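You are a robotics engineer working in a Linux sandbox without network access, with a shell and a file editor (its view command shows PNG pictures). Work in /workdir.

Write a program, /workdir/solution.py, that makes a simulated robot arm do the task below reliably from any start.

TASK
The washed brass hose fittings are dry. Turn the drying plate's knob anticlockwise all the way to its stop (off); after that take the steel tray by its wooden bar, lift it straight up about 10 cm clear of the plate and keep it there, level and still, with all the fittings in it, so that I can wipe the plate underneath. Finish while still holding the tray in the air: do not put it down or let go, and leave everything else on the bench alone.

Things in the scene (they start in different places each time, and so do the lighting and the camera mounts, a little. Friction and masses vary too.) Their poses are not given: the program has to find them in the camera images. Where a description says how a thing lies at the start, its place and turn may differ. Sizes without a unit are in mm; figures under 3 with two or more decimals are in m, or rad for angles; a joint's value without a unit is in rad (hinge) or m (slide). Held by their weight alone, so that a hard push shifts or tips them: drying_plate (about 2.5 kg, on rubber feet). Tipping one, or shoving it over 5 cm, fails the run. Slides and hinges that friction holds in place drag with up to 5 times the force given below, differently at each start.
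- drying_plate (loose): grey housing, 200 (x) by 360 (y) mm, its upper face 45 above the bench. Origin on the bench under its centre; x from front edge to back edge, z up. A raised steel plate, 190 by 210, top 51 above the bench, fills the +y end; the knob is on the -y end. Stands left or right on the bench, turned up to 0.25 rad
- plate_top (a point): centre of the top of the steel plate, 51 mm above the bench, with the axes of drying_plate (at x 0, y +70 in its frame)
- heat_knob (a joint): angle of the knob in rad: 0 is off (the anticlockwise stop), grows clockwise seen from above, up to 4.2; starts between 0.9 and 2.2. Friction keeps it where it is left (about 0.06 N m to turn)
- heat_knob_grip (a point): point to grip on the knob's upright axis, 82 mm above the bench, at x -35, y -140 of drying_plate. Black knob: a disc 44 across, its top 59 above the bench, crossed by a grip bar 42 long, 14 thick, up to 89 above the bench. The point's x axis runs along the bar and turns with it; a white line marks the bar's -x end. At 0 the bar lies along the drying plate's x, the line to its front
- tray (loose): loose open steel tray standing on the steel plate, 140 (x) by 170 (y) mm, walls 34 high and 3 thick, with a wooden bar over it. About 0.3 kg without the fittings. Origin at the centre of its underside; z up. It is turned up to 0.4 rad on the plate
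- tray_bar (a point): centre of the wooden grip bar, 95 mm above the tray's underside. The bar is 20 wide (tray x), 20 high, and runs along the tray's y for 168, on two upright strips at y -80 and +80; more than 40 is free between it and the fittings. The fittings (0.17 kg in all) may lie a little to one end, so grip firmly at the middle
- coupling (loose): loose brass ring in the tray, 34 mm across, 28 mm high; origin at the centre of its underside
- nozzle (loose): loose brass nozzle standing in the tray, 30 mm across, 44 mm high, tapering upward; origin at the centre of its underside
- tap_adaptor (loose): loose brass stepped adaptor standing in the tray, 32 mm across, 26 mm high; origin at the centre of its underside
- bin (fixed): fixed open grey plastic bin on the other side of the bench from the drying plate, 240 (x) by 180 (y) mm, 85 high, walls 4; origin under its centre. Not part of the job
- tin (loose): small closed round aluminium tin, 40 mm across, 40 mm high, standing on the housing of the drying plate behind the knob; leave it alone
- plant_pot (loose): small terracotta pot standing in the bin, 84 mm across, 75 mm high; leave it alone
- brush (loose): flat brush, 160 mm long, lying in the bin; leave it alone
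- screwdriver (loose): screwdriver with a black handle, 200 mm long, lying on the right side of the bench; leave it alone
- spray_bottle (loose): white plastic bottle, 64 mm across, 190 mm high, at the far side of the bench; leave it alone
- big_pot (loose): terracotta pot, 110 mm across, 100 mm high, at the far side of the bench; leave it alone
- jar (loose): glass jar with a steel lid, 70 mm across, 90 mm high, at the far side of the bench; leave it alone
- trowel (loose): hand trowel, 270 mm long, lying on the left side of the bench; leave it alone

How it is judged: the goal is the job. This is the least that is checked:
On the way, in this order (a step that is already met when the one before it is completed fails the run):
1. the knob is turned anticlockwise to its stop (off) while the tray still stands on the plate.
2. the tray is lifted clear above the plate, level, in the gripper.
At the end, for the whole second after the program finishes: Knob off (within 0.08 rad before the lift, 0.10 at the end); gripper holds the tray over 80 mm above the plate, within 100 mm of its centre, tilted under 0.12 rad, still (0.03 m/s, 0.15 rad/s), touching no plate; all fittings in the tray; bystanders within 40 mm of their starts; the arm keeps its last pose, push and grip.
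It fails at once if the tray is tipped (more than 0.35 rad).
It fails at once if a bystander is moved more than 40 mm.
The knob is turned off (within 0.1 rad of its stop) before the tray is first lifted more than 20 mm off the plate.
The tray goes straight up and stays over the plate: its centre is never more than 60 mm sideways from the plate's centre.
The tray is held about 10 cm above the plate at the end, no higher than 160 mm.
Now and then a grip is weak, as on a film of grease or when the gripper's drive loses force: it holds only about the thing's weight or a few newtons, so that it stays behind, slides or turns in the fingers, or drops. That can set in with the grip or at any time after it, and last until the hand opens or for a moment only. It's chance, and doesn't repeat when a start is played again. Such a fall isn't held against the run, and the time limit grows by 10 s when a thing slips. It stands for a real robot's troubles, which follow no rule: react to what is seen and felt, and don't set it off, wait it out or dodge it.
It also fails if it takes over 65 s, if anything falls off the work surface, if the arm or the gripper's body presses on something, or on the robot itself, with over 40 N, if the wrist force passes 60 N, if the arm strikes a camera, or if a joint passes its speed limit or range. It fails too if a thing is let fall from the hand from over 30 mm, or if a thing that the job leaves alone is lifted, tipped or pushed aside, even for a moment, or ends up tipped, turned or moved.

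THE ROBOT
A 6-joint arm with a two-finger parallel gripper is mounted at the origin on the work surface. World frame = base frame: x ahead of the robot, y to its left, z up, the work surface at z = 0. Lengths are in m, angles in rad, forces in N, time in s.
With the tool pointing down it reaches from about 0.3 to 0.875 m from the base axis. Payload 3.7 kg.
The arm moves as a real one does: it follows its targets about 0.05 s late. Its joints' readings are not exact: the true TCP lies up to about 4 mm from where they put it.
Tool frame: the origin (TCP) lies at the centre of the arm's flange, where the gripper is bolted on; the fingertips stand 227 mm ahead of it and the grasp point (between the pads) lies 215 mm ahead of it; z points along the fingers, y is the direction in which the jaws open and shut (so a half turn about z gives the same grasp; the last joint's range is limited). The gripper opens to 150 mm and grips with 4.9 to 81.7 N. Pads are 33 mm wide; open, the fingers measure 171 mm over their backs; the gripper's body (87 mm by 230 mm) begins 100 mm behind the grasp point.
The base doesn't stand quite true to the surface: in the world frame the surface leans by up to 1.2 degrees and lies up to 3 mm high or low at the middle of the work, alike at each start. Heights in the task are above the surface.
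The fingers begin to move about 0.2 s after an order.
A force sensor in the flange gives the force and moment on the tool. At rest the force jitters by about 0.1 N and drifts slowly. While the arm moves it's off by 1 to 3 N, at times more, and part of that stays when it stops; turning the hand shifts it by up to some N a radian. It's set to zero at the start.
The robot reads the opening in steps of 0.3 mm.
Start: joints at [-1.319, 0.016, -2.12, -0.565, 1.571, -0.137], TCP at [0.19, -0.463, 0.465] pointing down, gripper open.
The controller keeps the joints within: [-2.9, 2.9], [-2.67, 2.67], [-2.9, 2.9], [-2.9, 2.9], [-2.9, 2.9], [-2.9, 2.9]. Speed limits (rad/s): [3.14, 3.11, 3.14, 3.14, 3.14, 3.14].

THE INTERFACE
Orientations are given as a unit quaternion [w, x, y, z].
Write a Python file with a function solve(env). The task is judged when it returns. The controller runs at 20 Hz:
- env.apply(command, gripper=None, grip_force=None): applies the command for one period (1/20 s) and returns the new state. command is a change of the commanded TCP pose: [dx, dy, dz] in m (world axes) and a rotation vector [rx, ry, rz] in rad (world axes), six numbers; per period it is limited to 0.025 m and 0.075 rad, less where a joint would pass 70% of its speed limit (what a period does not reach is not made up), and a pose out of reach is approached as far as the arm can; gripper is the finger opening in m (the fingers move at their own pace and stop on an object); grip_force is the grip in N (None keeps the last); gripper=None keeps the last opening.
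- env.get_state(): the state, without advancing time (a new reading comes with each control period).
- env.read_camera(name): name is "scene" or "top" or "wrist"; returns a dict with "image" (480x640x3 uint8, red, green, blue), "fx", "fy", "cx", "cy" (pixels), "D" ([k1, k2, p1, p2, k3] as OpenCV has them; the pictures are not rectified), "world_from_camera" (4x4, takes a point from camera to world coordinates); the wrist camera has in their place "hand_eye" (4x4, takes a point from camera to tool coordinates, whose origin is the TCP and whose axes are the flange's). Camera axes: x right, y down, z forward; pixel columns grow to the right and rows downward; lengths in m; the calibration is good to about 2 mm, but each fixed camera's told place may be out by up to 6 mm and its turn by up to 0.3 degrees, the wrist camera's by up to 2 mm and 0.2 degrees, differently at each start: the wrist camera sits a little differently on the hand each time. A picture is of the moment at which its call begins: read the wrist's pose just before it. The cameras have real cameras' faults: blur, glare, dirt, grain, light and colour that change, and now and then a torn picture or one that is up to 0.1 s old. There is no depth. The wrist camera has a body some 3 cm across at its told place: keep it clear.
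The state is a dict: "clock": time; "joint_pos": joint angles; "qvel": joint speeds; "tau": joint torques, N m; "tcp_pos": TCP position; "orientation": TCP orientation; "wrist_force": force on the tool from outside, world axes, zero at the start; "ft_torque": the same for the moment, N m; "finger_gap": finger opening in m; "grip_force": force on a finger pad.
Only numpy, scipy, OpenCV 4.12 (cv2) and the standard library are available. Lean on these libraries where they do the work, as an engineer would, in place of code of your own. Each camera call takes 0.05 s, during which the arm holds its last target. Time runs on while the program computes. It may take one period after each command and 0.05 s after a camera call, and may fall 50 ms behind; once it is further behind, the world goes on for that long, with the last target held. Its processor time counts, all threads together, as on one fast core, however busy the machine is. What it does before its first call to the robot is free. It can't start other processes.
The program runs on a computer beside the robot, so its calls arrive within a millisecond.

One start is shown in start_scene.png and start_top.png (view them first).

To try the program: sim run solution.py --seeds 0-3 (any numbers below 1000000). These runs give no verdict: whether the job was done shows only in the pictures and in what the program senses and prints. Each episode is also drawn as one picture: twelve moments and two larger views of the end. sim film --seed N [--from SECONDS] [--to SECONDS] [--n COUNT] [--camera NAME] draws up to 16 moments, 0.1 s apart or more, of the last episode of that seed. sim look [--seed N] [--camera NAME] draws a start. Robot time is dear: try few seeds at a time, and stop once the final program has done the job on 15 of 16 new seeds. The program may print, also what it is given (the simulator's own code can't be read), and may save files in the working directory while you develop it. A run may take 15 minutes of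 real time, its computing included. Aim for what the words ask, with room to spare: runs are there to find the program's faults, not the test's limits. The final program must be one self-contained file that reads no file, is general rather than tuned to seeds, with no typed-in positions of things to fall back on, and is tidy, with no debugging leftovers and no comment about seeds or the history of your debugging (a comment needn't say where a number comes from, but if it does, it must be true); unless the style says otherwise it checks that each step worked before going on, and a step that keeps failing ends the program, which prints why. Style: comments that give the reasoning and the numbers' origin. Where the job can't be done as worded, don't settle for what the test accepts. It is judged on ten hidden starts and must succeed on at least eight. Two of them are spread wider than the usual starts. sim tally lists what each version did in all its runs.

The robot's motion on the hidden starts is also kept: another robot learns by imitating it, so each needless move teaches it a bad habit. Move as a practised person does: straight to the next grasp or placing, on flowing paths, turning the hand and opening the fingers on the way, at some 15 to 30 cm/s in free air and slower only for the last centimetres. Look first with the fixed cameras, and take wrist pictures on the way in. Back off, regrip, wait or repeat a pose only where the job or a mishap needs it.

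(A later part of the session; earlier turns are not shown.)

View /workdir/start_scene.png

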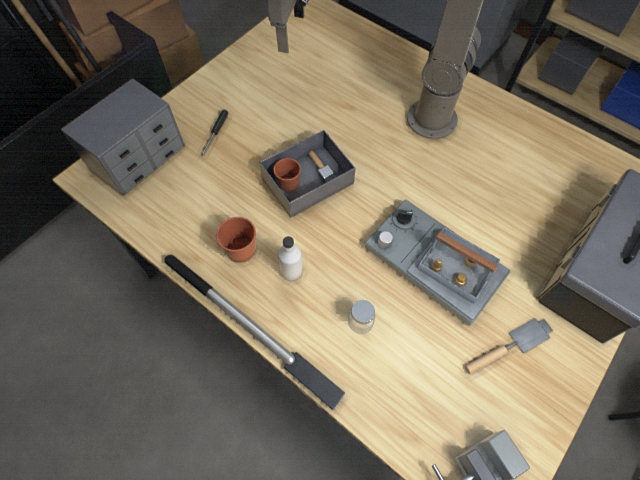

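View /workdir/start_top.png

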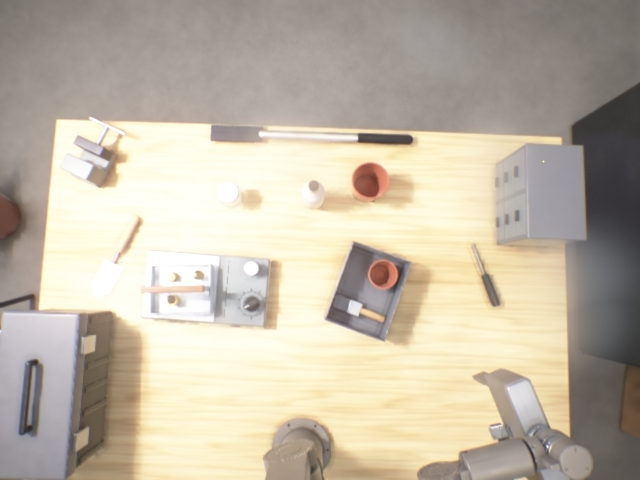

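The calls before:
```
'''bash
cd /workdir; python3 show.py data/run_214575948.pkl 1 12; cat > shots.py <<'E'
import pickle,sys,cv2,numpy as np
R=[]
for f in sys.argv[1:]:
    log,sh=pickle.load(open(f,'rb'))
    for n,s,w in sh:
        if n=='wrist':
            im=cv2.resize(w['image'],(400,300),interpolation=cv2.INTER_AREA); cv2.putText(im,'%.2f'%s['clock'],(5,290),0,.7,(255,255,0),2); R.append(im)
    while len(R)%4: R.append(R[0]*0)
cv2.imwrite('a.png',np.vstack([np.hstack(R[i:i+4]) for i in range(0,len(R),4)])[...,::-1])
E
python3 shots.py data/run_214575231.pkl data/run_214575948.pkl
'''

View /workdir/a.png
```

```text
1.02 [ 0.3611 -0.4359  0.2214] -1.589 v0.27 w-0.62 [-2.6 -0.7  0.3] [-0.02  0.02 -0.02] 66.2 0 
1.07 [ 0.3742 -0.434   0.2191] -1.620 v0.27 w-0.62 [-3.   0.3  0.4] [-0.    0.02 -0.05] 66.2 0 
1.12 [ 0.3874 -0.432   0.2169] -1.651 v0.27 w-0.62 [-2.2 -0.4 -0.3] [-0.    0.01 -0.01] 65.9 0 
1.18 [ 0.4005 -0.43    0.2147] -1.682 v0.27 w-0.62 [-3.7 -0.3 -1. ] [-0.    0.02 -0.04] 65.9 0 
1.23 [ 0.4136 -0.428   0.2124] -1.713 v0.26 w-0.61 [-3.6 -0.5  0.3] [-0.    0.02 -0.05] 65.9 0 
1.27 [ 0.4263 -0.4261  0.2102] -1.742 v0.23 w-0.53 [-1.8  0.2  0.6] [ 0.01 -0.03 -0.04] 65.9 0 
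1.32 [ 0.4375 -0.4245  0.2078] -1.767 v0.18 w-0.39 [-1.1 -0.6  0.7] [ 0.01 -0.11 -0.05] 65.9 0 
1.38 [ 0.446  -0.4232  0.2052] -1.784 v0.11 w-0.23 [-1.  -0.1  0.8] [ 0.02 -0.13 -0.06] 65.9 0 
1.48 [ 0.4516 -0.4223  0.2005] -1.794 v0.08 w-0.09 [-2.8 -0.1  0.1] [ 0.03  0.04 -0.03] 65.9 0 
1.52 [ 0.4519 -0.4226  0.1994] -1.800 v0.07 w-0.01 [-2.6 -0.7  1.3] [-0.02  0.01 -0.04] 65.9 0 
1.57 [ 0.4523 -0.423   0.1969] -1.801 v0.08 w0.00 [-2.7  0.   0.6] [-0.    0.03 -0.04] 65.9 0 
1.62 [ 0.4527 -0.4237  0.1928] -1.801 v0.09 w0.00 [-3.1  0.1  0.6] [ 0.02  0.03 -0.03] 65.9 0 
1.73 [ 0.4533 -0.4251  0.1853] -1.802 v0.09 w0.00 [-3.5 -0.2  0.1] [ 0.05  0.07 -0.03] 65.9 0 0.04
1.77 [ 0.454  -0.4261  0.1829] -1.802 v0.13 w-0.00 [-3.5 -0.2  1.3] [-0.    0.03 -0.04] 65.9 0 
1.82 [ 0.4546 -0.4273  0.1781] -1.802 v0.18 w-0.00 [-2.8 -0.4  2.9] [-0.03  0.   -0.04] 65.9 0 
1.88 [ 0.4549 -0.4281  0.1698] -1.802 v0.22 w-0.00 [-2.1 -0.3  2.9] [-0.03 -0.   -0.04] 65.9 0 
1.93 [ 0.4547 -0.4284  0.1587] -1.802 v0.22 w-0.00 [-1.7 -0.4  1.6] [-0.02  0.01 -0.04] 62.2 0 
1.98 [ 0.4543 -0.4286  0.1463] -1.802 v0.22 w-0.00 [-2.8 -0.1  0.5] [ 0.    0.03 -0.04] 55.2 0 
2.02 [ 0.4539 -0.4287  0.1341] -1.802 v0.22 w-0.00 [-2.5 -0.5 -0.4] [ 0.01  0.02 -0.03] 47.0 0 
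2.08 [ 0.4536 -0.429   0.1228] -1.803 v0.17 w-0.00 [-2.2 -0.6 -0.8] [-0.01  0.03 -0.03] 42.4 0 
2.12 [ 0.4533 -0.4291  0.1132] -1.803 v0.10 w-0.00 [-3.4 -0.1 -1.1] [-0.01  0.02 -0.04] 40.9 0 
2.17 [ 0.4532 -0.4292  0.1066] -1.803 v0.05 w-0.00 [-2.4  0.3 -2.4] [ 0.    0.04 -0.04] 40.3 0 
2.23 [ 0.4532 -0.4293  0.1039] -1.803 v0.05 w-0.00 [-1.9  0.1 -0.8] [ 0.01  0.04 -0.03] 40.0 0 
2.27 [ 0.4534 -0.4295  0.1035] -1.803 v0.06 w-0.00 [-2.3 -0.2  0.7] [-0.01  0.03 -0.03] 40.0 0 
2.33 [ 0.4537 -0.4298  0.103 ] -1.803 v0.07 w-0.00 [-3.1 -0.4  0.9] [-0.01  0.01 -0.05] 40.0 0 
2.38 [ 0.4538 -0.4299  0.101 ] -1.803 v0.07 w0.00 [-2.6 -0.   1.1] [-0.02  0.01 -0.03] 40.0 0 
2.42 [ 0.4537 -0.4299  0.0976] -1.803 v0.07 w0.00 [-2.9 -0.6  0.8] [-0.01  0.02 -0.04] 40.0 0 
2.48 [ 0.4536 -0.4297  0.0937] -1.803 v0.06 w0.00 [-2.8 -0.6 -0.2] [ 0.    0.03 -0.05] 40.0 0 
2.52 [ 0.4535 -0.4296  0.0898] -1.803 v0.05 w0.00 [-3.1 -0.1  0.3] [ 0.    0.03 -0.04] 40.0 0 0.0
2.58 [ 0.4534 -0.4295  0.0866] -1.803 v0.02 w0.00 [-2.7  0.  -0.6] [-0.    0.03 -0.04] 40.0 0 
2.62 [ 0.4534 -0.4295  0.0849] -1.803 v0.00 w0.00 [-2.7 -0.  -0.6] [ 0.01  0.02 -0.04] 40.0 0 
2.67 [ 0.4534 -0.4295  0.0847] -1.802 v0.00 w0.00 [-2.7 -0.4  0.3] [ 0.    0.03 -0.03] 40.0 0 
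2.73 [ 0.4534 -0.4295  0.0848] -1.802 v0.00 w0.00 [-2.8 -0.6 -0.1] [-0.01  0.02 -0.04] 36.3 0 
2.77 [ 0.4534 -0.4295  0.0848] -1.803 v0.00 w0.00 [-3.  -0.4  0.1] [-0.01  0.02 -0.03] 29.0 0 
2.83 [ 0.4534 -0.4295  0.0849] -1.802 v0.00 w0.00 [-2.8 -0.3 -0. ] [-0.    0.01 -0.05] 20.7 0 
2.88 [ 0.4532 -0.4295  0.0849] -1.802 v0.00 w0.00 [-10.8  10.1  10.5] [2.63 1.84 0.1 ] 13.7 45 
2.92 [ 0.4531 -0.4293  0.0851] -1.802 v0.01 w0.00 [-8.   1.7 -2.1] [0.44 0.99 0.09] 13.7 45 
2.98 [ 0.4531 -0.4293  0.0851] -1.802 v0.00 w0.02 [-4.9 -2.4 -5.6] [-0.63  0.07  0.07] 13.7 45 
3.02 [ 0.4531 -0.4293  0.0851] -1.800 v0.00 w0.19 [-3.9 -2.9 -5.4] [-0.68 -0.03 -0.19] 13.7 45 
3.08 [ 0.4531 -0.4293  0.0851] -1.788 v0.00 w0.47 [-4.3 -3.  -5.7] [-0.76  0.01 -0.21] 13.7 45 
3.12 [ 0.4531 -0.4293  0.0851] -1.761 v0.00 w0.80 [-3.5 -2.7 -6.2] [-0.69  0.03 -0.18] 13.7 45 
3.17 [ 0.4531 -0.4293  0.0852] -1.720 v0.00 w1.08 [-3.1 -3.1 -6.6] [-0.69  0.01 -0.19] 13.7 45 
3.23 [ 0.4531 -0.4293  0.0852] -1.665 v0.00 w1.25 [-2.3 -2.3 -8. ] [-0.69  0.   -0.2 ] 13.7 45 
3.27 [ 0.4531 -0.4293  0.0852] -1.603 v0.00 w1.27 [-2.3 -2.4 -8.6] [-0.69 -0.01 -0.19] 13.7 45 
3.33 [ 0.4531 -0.4293  0.0852] -1.540 v0.00 w1.27 [-2.8 -2.  -8.9] [-0.69 -0.03 -0.18] 13.7 45 
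3.38 [ 0.4531 -0.4293  0.0852] -1.477 v0.00 w1.27 [-3.1 -1.1 -6.7] [-0.36  0.23 -0.17] 13.7 45 
3.42 [ 0.4531 -0.4292  0.0851] -1.414 v0.00 w1.27 [-3.   1.1 -4.4] [-0.03  0.49 -0.18] 13.7 45 
3.48 [ 0.4531 -0.4292  0.0851] -1.350 v0.00 w1.27 [-2.7  1.1 -3.9] [ 0.01  0.51 -0.15] 13.7 45 
3.52 [ 0.4531 -0.4292  0.0851] -1.287 v0.00 w1.27 [-3.   1.1 -5. ] [-0.04  0.42 -0.15] 13.7 45 
3.58 [ 0.4531 -0.4292  0.0851] -1.223 v0.00 w1.27 [-2.1  0.8 -5.1] [-0.11  0.36 -0.16] 13.7 45 
3.62 [ 0.453  -0.4292  0.0851] -1.160 v0.00 w1.27 [-1.7  0.5 -5.7] [-0.05  0.38 -0.14] 13.7 45 
3.67 [ 0.4531 -0.4292  0.0851] -1.097 v0.00 w1.27 [-3.  2. -4.] [ 0.17  0.55 -0.16] 13.7 45 
3.73 [ 0.4531 -0.4292  0.0851] -1.033 v0.00 w1.27 [-1.8  3.4 -3.2] [ 0.29  0.61 -0.13] 13.7 45 
3.77 [ 0.453  -0.4292  0.0851] -0.970 v0.00 w1.27 [-2.   3.5 -3. ] [ 0.26  0.58 -0.14] 13.7 45 
3.83 [ 0.453  -0.4292  0.0851] -0.907 v0.00 w1.27 [-1.4  3.  -3.7] [ 0.26  0.52 -0.13] 13.7 45 
3.88 [ 0.453  -0.4291  0.0851] -0.843 v0.00 w1.27 [-1.9  3.7 -2.8] [ 0.26  0.51 -0.13] 13.7 45 
3.92 [ 0.453  -0.4291  0.0851] -0.780 v0.00 w1.27 [-1.4  3.9 -2.4] [ 0.31  0.51 -0.1 ] 13.7 45 
3.98 [ 0.453  -0.4291  0.0851] -0.717 v0.00 w1.27 [-2.1  4.3 -3.1] [ 0.33  0.51 -0.12] 13.7 45 
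4.03 [ 0.453  -0.4291  0.0851] -0.654 v0.00 w1.27 [-2.3  4.6 -2.6] [ 0.33  0.48 -0.12] 13.7 45 
4.08 [ 0.453  -0.4291  0.0851] -0.590 v0.00 w1.27 [-0.7  5.9 -2.5] [ 0.34  0.45 -0.09] 13.7 45 
4.12 [ 0.453  -0.429   0.0851] -0.527 v0.00 w1.27 [-0.5  4.4 -1.8] [ 0.31  0.41 -0.11] 13.7 45 
4.17 [ 0.4529 -0.429   0.0851] -0.464 v0.00 w1.27 [ 0.   5.4 -1.5] [ 0.31  0.38 -0.09] 13.7 45 
4.22 [ 0.4529 -0.429   0.0851] -0.401 v0.00 w1.27 [ 0.3  5.6 -2.3] [ 0.33  0.37 -0.08] 13.7 45 
4.28 [ 0.4529 -0.429   0.0851] -0.337 v0.00 w1.27 [ 0.2  6.1 -1.6] [ 0.24  0.45 -0.08] 13.7 45 
4.33 [ 0.453  -0.4289  0.0851] -0.274 v0.00 w1.27 [-1.3  5.8 -1.7] [ 0.13  0.57 -0.08] 13.7 45 
4.38 [ 0.453  -0.4288  0.0851] -0.211 v0.00 w1.27 [-0.8  5.6 -1. ] [ 0.05  0.62 -0.08] 13.7 45 
4.42 [ 0.453  -0.4288  0.0851] -0.148 v0.00 w1.25 [-1.2  4.5 -0.9] [ 0.03  0.61 -0.08] 13.7 45 
4.47 [ 0.453  -0.4287  0.0851] -0.086 v0.00 w1.16 [-1.3  5.7 -1.1] [ 0.    0.61 -0.06] 13.7 45 
4.53 [ 0.453  -0.4287  0.0851] -0.030 v0.00 w0.95 [-0.5  6.9 -1.5] [ 0.01  0.65 -0.05] 13.7 45 
4.58 [ 0.453  -0.4287  0.0851] 0.015 v0.00 w0.69 [-0.5  6.4 -0.4] [-0.07  0.65 -0.04] 13.7 45 
4.62 [ 0.4531 -0.4286  0.0851] 0.048 v0.00 w0.49 [-1.1  5.6 -0.6] [-0.17  0.67 -0.06] 13.7 45 
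4.67 [ 0.4531 -0.4285  0.0851] 0.071 v0.00 w0.32 [-1.6  5.6 -1.2] [-0.25  0.68 -0.04] 13.7 45 
4.72 [ 0.4531 -0.4285  0.0851] 0.088 v0.00 w0.30 [-1.6  5.8 -1.2] [-0.32  0.68 -0.05] 13.7 45 
4.78 [ 0.4531 -0.4284  0.0851] 0.103 v0.00 w0.30 [-1.6  5.8 -0.5] [-0.39  0.65 -0.03] 13.7 45 
4.83 [ 0.4531 -0.4283  0.0851] 0.118 v0.00 w0.30 [-1.5  5.5 -0.9] [-0.52  0.7  -0.04] 13.7 45 
4.88 [ 0.4531 -0.4283  0.0851] 0.133 v0.00 w0.30 [-1.6  4.3 -0.6] [-0.67  0.74 -0.03] 13.7 45 
4.92 [ 0.4532 -0.4282  0.0851] 0.149 v0.00 w0.30 [-2.6  3.6 -1.7] [-0.83  0.81 -0.04] 13.7 45 
4.97 [ 0.4532 -0.4281  0.0851] 0.164 v0.00 w0.30 [-2.6  2.8 -1.4] [-0.95  0.87 -0.04] 13.7 45 
5.03 [ 0.4532 -0.4281  0.0851] 0.179 v0.00 w0.30 [-2.4  3.2 -1.4] [-0.98  0.86 -0.02] 13.7 45 
5.08 [ 0.4532 -0.4281  0.0851] 0.194 v0.00 w0.30 [-3.1  3.5 -1.6] [-0.97  0.88 -0.03] 13.7 45 
5.12 [ 0.4532 -0.4281  0.0851] 0.209 v0.00 w0.30 [-2.3  3.7 -0.6] [-0.98  0.88 -0.03] 13.7 45 
5.17 [ 0.4532 -0.4281  0.0851] 0.224 v0.00 w0.30 [-2.9  3.7 -0.8] [-1.01  0.88 -0.03] 13.7 45 
5.22 [ 0.4532 -0.4281  0.0851] 0.237 v0.00 w0.30 [-2.2  4.4 -1.1] [-0.99  0.8  -0.54] 13.7 45 
5.28 [ 0.4532 -0.428   0.0851] 0.248 v0.00 w0.00 [-2.   4.2 -1.3] [-0.97  0.76 -0.92] 13.7 45 0.066
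5.33 [ 0.4532 -0.428   0.0851] 0.249 v0.00 w0.00 [-2.3  4.1 -1.3] [-0.98  0.74 -0.96] 13.7 45 
5.38 [ 0.4532 -0.428   0.0851] 0.249 v0.00 w0.00 [-2.3  4.1 -1.6] [-0.98  0.73 -0.96] 13.7 45 
5.42 [ 0.4532 -0.4281  0.0851] 0.249 v0.00 w0.00 [-2.2  4.1 -1.4] [-0.97  0.75 -0.96] 13.7 45 
5.47 [ 0.4535 -0.4278  0.0851] 0.253 v0.00 w0.00 [1.3 6.9 0.3] [ 0.04 -0.    0.13] 17.7 0 
5.53 [ 0.4538 -0.4274  0.0851] 0.254 v0.00 w0.00 [1.8 7.1 0.5] [ 0.04 -0.03  0.11] 24.7 0 
5.58 [ 0.4541 -0.4271  0.0851] 0.255 v0.00 w0.00 [1.7 7.  0.3] [ 0.04 -0.03  0.12] 32.9 0 
5.62 [ 0.4542 -0.427   0.0851] 0.255 v0.04 w0.00 [1.3 6.9 0.1] [ 0.02 -0.05  0.12] 41.8 0 
5.67 [ 0.454  -0.4266  0.0856] 0.255 v0.10 w0.00 [ 1.7  7.5 -1.4] [ 0.05 -0.03  0.13] 50.3 0 
5.72 [ 0.4537 -0.4263  0.0888] 0.254 v0.18 w0.00 [ 1.4  7.5 -2.5] [ 0.07 -0.01  0.11] 59.2 0 
5.78 [ 0.4536 -0.4262  0.0965] 0.254 v0.24 w0.00 [ 1.3  7.8 -2.9] [ 0.08 -0.    0.12] 63.4 0 
5.83 [ 0.4536 -0.4263  0.1085] 0.254 v0.28 w0.00 [ 1.2  7.5 -2.2] [ 0.05 -0.01  0.13] 65.3 0 
5.88 [ 0.4538 -0.4264  0.1234] 0.254 v0.28 w0.00 [ 1.5  7.6 -0.8] [ 0.05 -0.    0.13] 65.6 0 
5.92 [ 0.4539 -0.4266  0.1392] 0.254 v0.28 w0.00 [ 0.7  8.  -1.3] [ 0.05 -0.02  0.13] 65.9 0 
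5.97 [ 0.454  -0.4266  0.1546] 0.254 v0.28 w0.00 [-0.3  6.5 -0.4] [ 0.04 -0.02  0.11] 65.9 0 
6.08 [ 0.4543 -0.4269  0.1763] 0.255 v0.28 w0.02 [3.  5.6 1.4] [-0.08 -0.14  0.13] 65.9 0 
6.12 [ 0.4538 -0.4262  0.182 ] 0.256 v0.28 w0.19 [ 1.4  7.7 -3.6] [0.07 0.03 0.11] 65.9 0 
6.17 [ 0.4534 -0.4246  0.1931] 0.268 v0.26 w0.47 [ 1.   6.6 -1.7] [0.01 0.01 0.11] 65.9 0 
6.22 [ 0.4531 -0.4213  0.2072] 0.293 v0.23 w0.80 [1.4 7.2 0.9] [-0.07 -0.03  0.12] 65.9 0 
6.28 [ 0.4523 -0.4152  0.2194] 0.335 v0.22 w1.09 [1.5 6.  1.4] [-0.06 -0.01  0.11] 65.9 0 
6.33 [ 0.4512 -0.4066  0.2277] 0.390 v0.21 w1.26 [0.8 6.4 1. ] [-0.03 -0.03  0.12] 65.9 0 
6.38 [ 0.4496 -0.3963  0.2315] 0.453 v0.21 w1.28 [-0.   7.8  1.1] [ 0.03 -0.02  0.12] 65.9 0 
6.42 [ 0.4479 -0.3854  0.2322] 0.517 v0.21 w1.28 [2.  9.2 0.7] [ 0.06 -0.01  0.14] 65.9 0 
6.47 [ 0.4461 -0.3747  0.2317] 0.581 v0.21 w1.28 [ 1.8  7.9 -1.6] [0.09 0.01 0.11] 65.9 0 
6.53 [ 0.4445 -0.3642  0.2318] 0.645 v0.21 w1.28 [ 0.8  8.1 -0.3] [ 0.08 -0.01  0.12] 65.9 0 
6.58 [ 0.443  -0.3539  0.2328] 0.709 v0.21 w1.28 [-0.7  9.   0.2] [0.07 0.01 0.13] 65.9 0 
6.62 [ 0.4415 -0.3437  0.2341] 0.773 v0.21 w1.28 [0.5 8.4 0.1] [ 0.07 -0.02  0.12] 65.9 0 
6.67 [ 0.44   -0.3335  0.2357] 0.837 v0.21 w1.28 [-1.3  7.9 -0.1] [ 0.08 -0.    0.13] 65.9 0 
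6.72 [ 0.4385 -0.3233  0.2372] 0.901 v0.21 w1.28 [-0.8  7.7  0.4] [0.07 0.01 0.12] 65.9 0 
6.78 [ 0.437  -0.313   0.2389] 0.965 v0.21 w1.28 [-1.7  9.8 -0.5] [ 0.06 -0.01  0.14] 65.9 0 
6.83 [ 0.4354 -0.3028  0.2404] 1.028 v0.21 w1.28 [-2.1  9.6 -1.2] [0.06 0.   0.14] 65.9 0 
6.88 [ 0.4339 -0.2925  0.2417] 1.092 v0.21 w1.28 [-1.   8.9  0.1] [0.08 0.01 0.13] 65.9 0 
6.92 [ 0.4323 -0.2823  0.2431] 1.156 v0.21 w1.28 [-2.6 10.  -0.2] [0.07 0.01 0.12] 65.9 0 
6.97 [ 0.4308 -0.272   0.2444] 1.220 v0.21 w1.28 [-3.1 10.2  0.4] [0.08 0.   0.13] 65.9 0 
7.03 [ 0.4292 -0.2618  0.2458] 1.284 v0.21 w1.28 [-2.9  9.3  0.2] [0.08 0.01 0.11] 65.9 0 
7.08 [ 0.4276 -0.2515  0.2472] 1.348 v0.21 w1.28 [-3.5  9.9  0.6] [0.06 0.02 0.13] 65.9 0 
7.12 [ 0.4261 -0.2413  0.2485] 1.412 v0.21 w1.28 [-4.1 10.   1.1] [0.08 0.02 0.12] 65.9 0 
7.17 [ 0.4245 -0.231   0.2499] 1.475 v0.21 w1.26 [-4.7  9.8 -0.2] [0.09 0.02 0.12] 65.9 0 
7.22 [ 0.423  -0.2211  0.2512] 1.537 v0.18 w1.09 [-4.3  8.8 -1.2] [0.12 0.03 0.11] 65.9 0 
7.28 [ 0.4217 -0.2123  0.2522] 1.589 v0.13 w0.80 [-3.9  9.3  0. ] [0.17 0.04 0.11] 65.9 0 
7.33 [ 0.4206 -0.2057  0.2521] 1.628 v0.08 w0.47 [-5.3  9.7  1. ] [0.2  0.05 0.11] 65.9 0 
7.42 [ 0.4198 -0.2012  0.2496] 1.652 v0.06 w0.19 [-5.4  9.3  0.4] [0.11 0.07 0.12] 65.9 0 
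7.47 [ 0.42   -0.2012  0.2483] 1.659 v0.07 w0.05 [-5.2  9.3  1.6] [0.08 0.05 0.13] 65.9 0 
7.53 [ 0.4205 -0.2019  0.2453] 1.662 v0.08 w0.07 [-5.7  9.6  1.1] [0.13 0.04 0.12] 65.9 0 
7.58 [ 0.4213 -0.2037  0.241 ] 1.666 v0.09 w0.10 [-5.2  9.9  0.8] [0.14 0.04 0.1 ] 65.9 0 
7.67 [ 0.4228 -0.2074  0.2344] 1.669 v0.09 w0.09 [-4.8  9.6 -0. ] [0.15 0.09 0.09] 65.9 0 0.046
7.72 [ 0.4238 -0.2094  0.2327] 1.674 v0.12 w0.05 [-4.3  9.3  2.2] [0.09 0.02 0.1 ] 65.9 0 
7.78 [ 0.4248 -0.2114  0.2286] 1.676 v0.17 w-0.01 [-4.5  8.9  2.9] [ 0.04 -0.01  0.11] 65.9 0 
7.83 [ 0.4253 -0.2127  0.2207] 1.675 v0.22 w-0.06 [-5.5 10.   3.1] [ 0.03 -0.    0.11] 65.9 0 
7.88 [ 0.4253 -0.2131  0.2097] 1.673 v0.22 w-0.06 [-4.4  9.6  0.8] [0.07 0.01 0.11] 62.2 0 
7.92 [ 0.4249 -0.2131  0.1972] 1.670 v0.22 w-0.06 [-5.3  8.6  0.9] [0.09 0.04 0.11] 55.2 0 
7.97 [ 0.4246 -0.2131  0.1851] 1.667 v0.21 w-0.06 [-4.3 10.1  0.6] [0.1  0.04 0.09] 49.1 0 
8.03 [ 0.4244 -0.2132  0.1741] 1.664 v0.15 w-0.04 [-5.2 10.5 -0.3] [0.09 0.03 0.11] 47.3 0 
8.07 [ 0.4243 -0.2133  0.1653] 1.662 v0.09 w-0.02 [-5.4 10.8 -0.6] [0.1  0.04 0.11] 46.4 0 
8.12 [ 0.4243 -0.2134  0.1597] 1.661 v0.06 w-0.00 [-4.2  9.5 -1. ] [0.09 0.04 0.1 ] 46.1 0 
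8.18 [ 0.4245 -0.2135  0.1569] 1.661 v0.07 w0.00 [-4.4  9.6  0.2] [0.1  0.04 0.09] 46.1 0 
8.22 [ 0.4247 -0.2137  0.1554] 1.660 v0.07 w0.00 [-4.8 10.   0.3] [0.07 0.01 0.11] 46.1 0 
8.28 [ 0.4248 -0.2137  0.1535] 1.660 v0.07 w0.00 [-5.5  9.   1. ] [0.07 0.01 0.11] 46.1 0 
8.32 [ 0.4248 -0.2137  0.1508] 1.660 v0.06 w0.00 [-4.7  9.5  0.8] [0.09 0.01 0.1 ] 46.1 0 
8.38 [ 0.4246 -0.2136  0.1476] 1.660 v0.05 w0.00 [-4.9  9.2  1.3] [0.09 0.02 0.11] 46.1 0 0.0
8.43 [ 0.4245 -0.2135  0.1447] 1.660 v0.02 w0.00 [-5.1  9.4 -0.5] [0.07 0.04 0.11] 46.1 0 
8.47 [ 0.4244 -0.2135  0.143 ] 1.660 v0.00 w0.00 [-4.8  9.7 -0.5] [0.09 0.04 0.11] 46.1 0 
8.53 [ 0.4244 -0.2135  0.1428] 1.660 v0.00 w0.00 [-4.8  9.6  0.8] [0.1  0.03 0.12] 46.1 0 
8.57 [ 0.4244 -0.2135  0.1429] 1.660 v0.00 w0.00 [-4.8  9.2  0.6] [0.08 0.02 0.11] 42.1 0 
8.62 [ 0.4244 -0.2134  0.143 ] 1.660 v0.00 w0.00 [-4.7  9.5  0.8] [0.09 0.02 0.12] 35.1 0 
8.68 [ 0.4243 -0.2134  0.1432] 1.660 v0.00 w0.00 [-5.   9.4  0.6] [0.09 0.04 0.12] 26.8 0 
8.72 [ 0.4244 -0.2134  0.1434] 1.660 v0.00 w0.00 [-5.7  9.  -0.3] [ 0.06 -0.1   0.13] 19.8 70 
8.78 [ 0.4243 -0.2134  0.1435] 1.660 v0.00 w0.00 [-4.5  9.7 -2.8] [ 0.14 -0.23  0.12] 19.8 70 
8.88 [ 0.4243 -0.2134  0.1435] 1.660 v0.00 w0.00 [-4.6  9.6 -2.8] [ 0.12 -0.24  0.12] 19.8 70 
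8.93 [ 0.4243 -0.2134  0.1436] 1.660 v0.01 w0.00 [-4.8  9.5 -4.4] [ 0.09 -0.07  0.11] 19.8 70 
8.97 [ 0.4242 -0.2133  0.1437] 1.660 v0.03 w0.00 [-5.2  9.7 -6.1] [0.06 0.03 0.12] 19.8 70 
9.03 [ 0.4241 -0.2132  0.1446] 1.660 v0.05 w0.00 [-4.8  8.9 -7.1] [0.1  0.07 0.1 ] 19.8 70 
9.07 [ 0.424  -0.2133  0.147 ] 1.660 v0.08 w0.00 [-5.4  8.7 -5.6] [0.03 0.28 0.12] 19.8 43 
9.12 [ 0.4241 -0.2133  0.151 ] 1.660 v0.10 w0.00 [-6.4 10.3 -8.4] [0.36 0.32 0.12] 19.8 70 
9.18 [ 0.4241 -0.2133  0.1562] 1.660 v0.12 w0.00 [-4.3  9.8 -6.7] [0.13 0.07 0.11] 19.8 70 
9.22 [ 0.4242 -0.2133  0.1624] 1.660 v0.13 w0.00 [-3.6 10.  -6.1] [0.08 0.02 0.11] 19.8 70 
9.28 [ 0.4242 -0.2134  0.1693] 1.660 v0.13 w0.00 [-5.1 10.2 -6.5] [0.06 0.03 0.12] 19.8 70 
9.32 [ 0.4242 -0.2134  0.1762] 1.660 v0.13 w0.00 [-4.9  9.7 -5.3] [0.08 0.02 0.11] 19.8 70 
9.38 [ 0.4242 -0.2134  0.183 ] 1.660 v0.13 w0.00 [-5.1  8.3 -6. ] [0.06 0.03 0.11] 19.8 70 
9.43 [ 0.4242 -0.2134  0.1895] 1.660 v0.13 w0.00 [-4.8  9.2 -6.1] [0.06 0.03 0.11] 19.8 70 
9.47 [ 0.4242 -0.2133  0.1959] 1.660 v0.13 w0.00 [-4.7  9.2 -6.1] [0.08 0.03 0.1 ] 19.8 70 
9.53 [ 0.4241 -0.2133  0.2022] 1.660 v0.13 w0.00 [-5.3 10.  -6.1] [0.09 0.03 0.12] 19.8 70 
9.57 [ 0.4241 -0.2133  0.2085] 1.660 v0.13 w0.00 [-4.2 10.6 -4.9] [0.09 0.04 0.11] 19.8 70 
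9.62 [ 0.4241 -0.2133  0.2149] 1.660 v0.13 w0.00 [-4.6  8.8 -5. ] [0.09 0.04 0.11] 19.8 70 
9.68 [ 0.4241 -0.2133  0.2212] 1.660 v0.13 w0.00 [-3.9  9.6 -6.4] [0.08 0.04 0.1 ] 19.8 70 
9.72 [ 0.4241 -0.2133  0.2275] 1.660 v0.12 w0.00 [-4.5  9.  -5.6] [0.09 0.05 0.11] 19.8 70 
9.78 [ 0.4241 -0.2133  0.2336] 1.660 v0.10 w0.00 [-5.9  9.  -4.9] [0.08 0.04 0.13] 19.8 70 
9.82 [ 0.4242 -0.2133  0.2389] 1.660 v0.08 w0.00 [-4.   9.5 -4.8] [0.07 0.03 0.11] 19.8 70 
9.88 [ 0.4242 -0.2134  0.243 ] 1.660 v0.05 w0.00 [-5.   9.4 -4.9] [0.06 0.02 0.12] 19.8 70 
9.93 [ 0.4242 -0.2134  0.2456] 1.660 v0.03 w0.00 [-5.   9.4 -4.9] [0.06 0.02 0.11] 19.8 70 
9.97 [ 0.4242 -0.2134  0.2466] 1.660 v0.01 w0.00 [-4.9  9.1 -5.7] [0.06 0.02 0.11] 19.8 70 
10.03 [ 0.4242 -0.2134  0.2465] 1.660 v0.00 w0.00 [-4.7  9.  -6.2] [0.07 0.02 0.11] 19.8 70 
10.07 [ 0.4242 -0.2134  0.2464] 1.660 v0.00 w0.00 [-4.5  9.  -6. ] [0.08 0.08 0.1 ] 19.8 70 
10.12 [ 0.4242 -0.2133  0.2464] 1.660 v0.00 w0.00 [-4.5  9.1 -5.5] [0.07 0.04 0.11] 19.8 70 
10.18 [ 0.4243 -0.2133  0.2463] 1.660 v0.00 w0.00 [-4.2  9.1 -5.6] [0.08 0.03 0.11] 19.8 70
```

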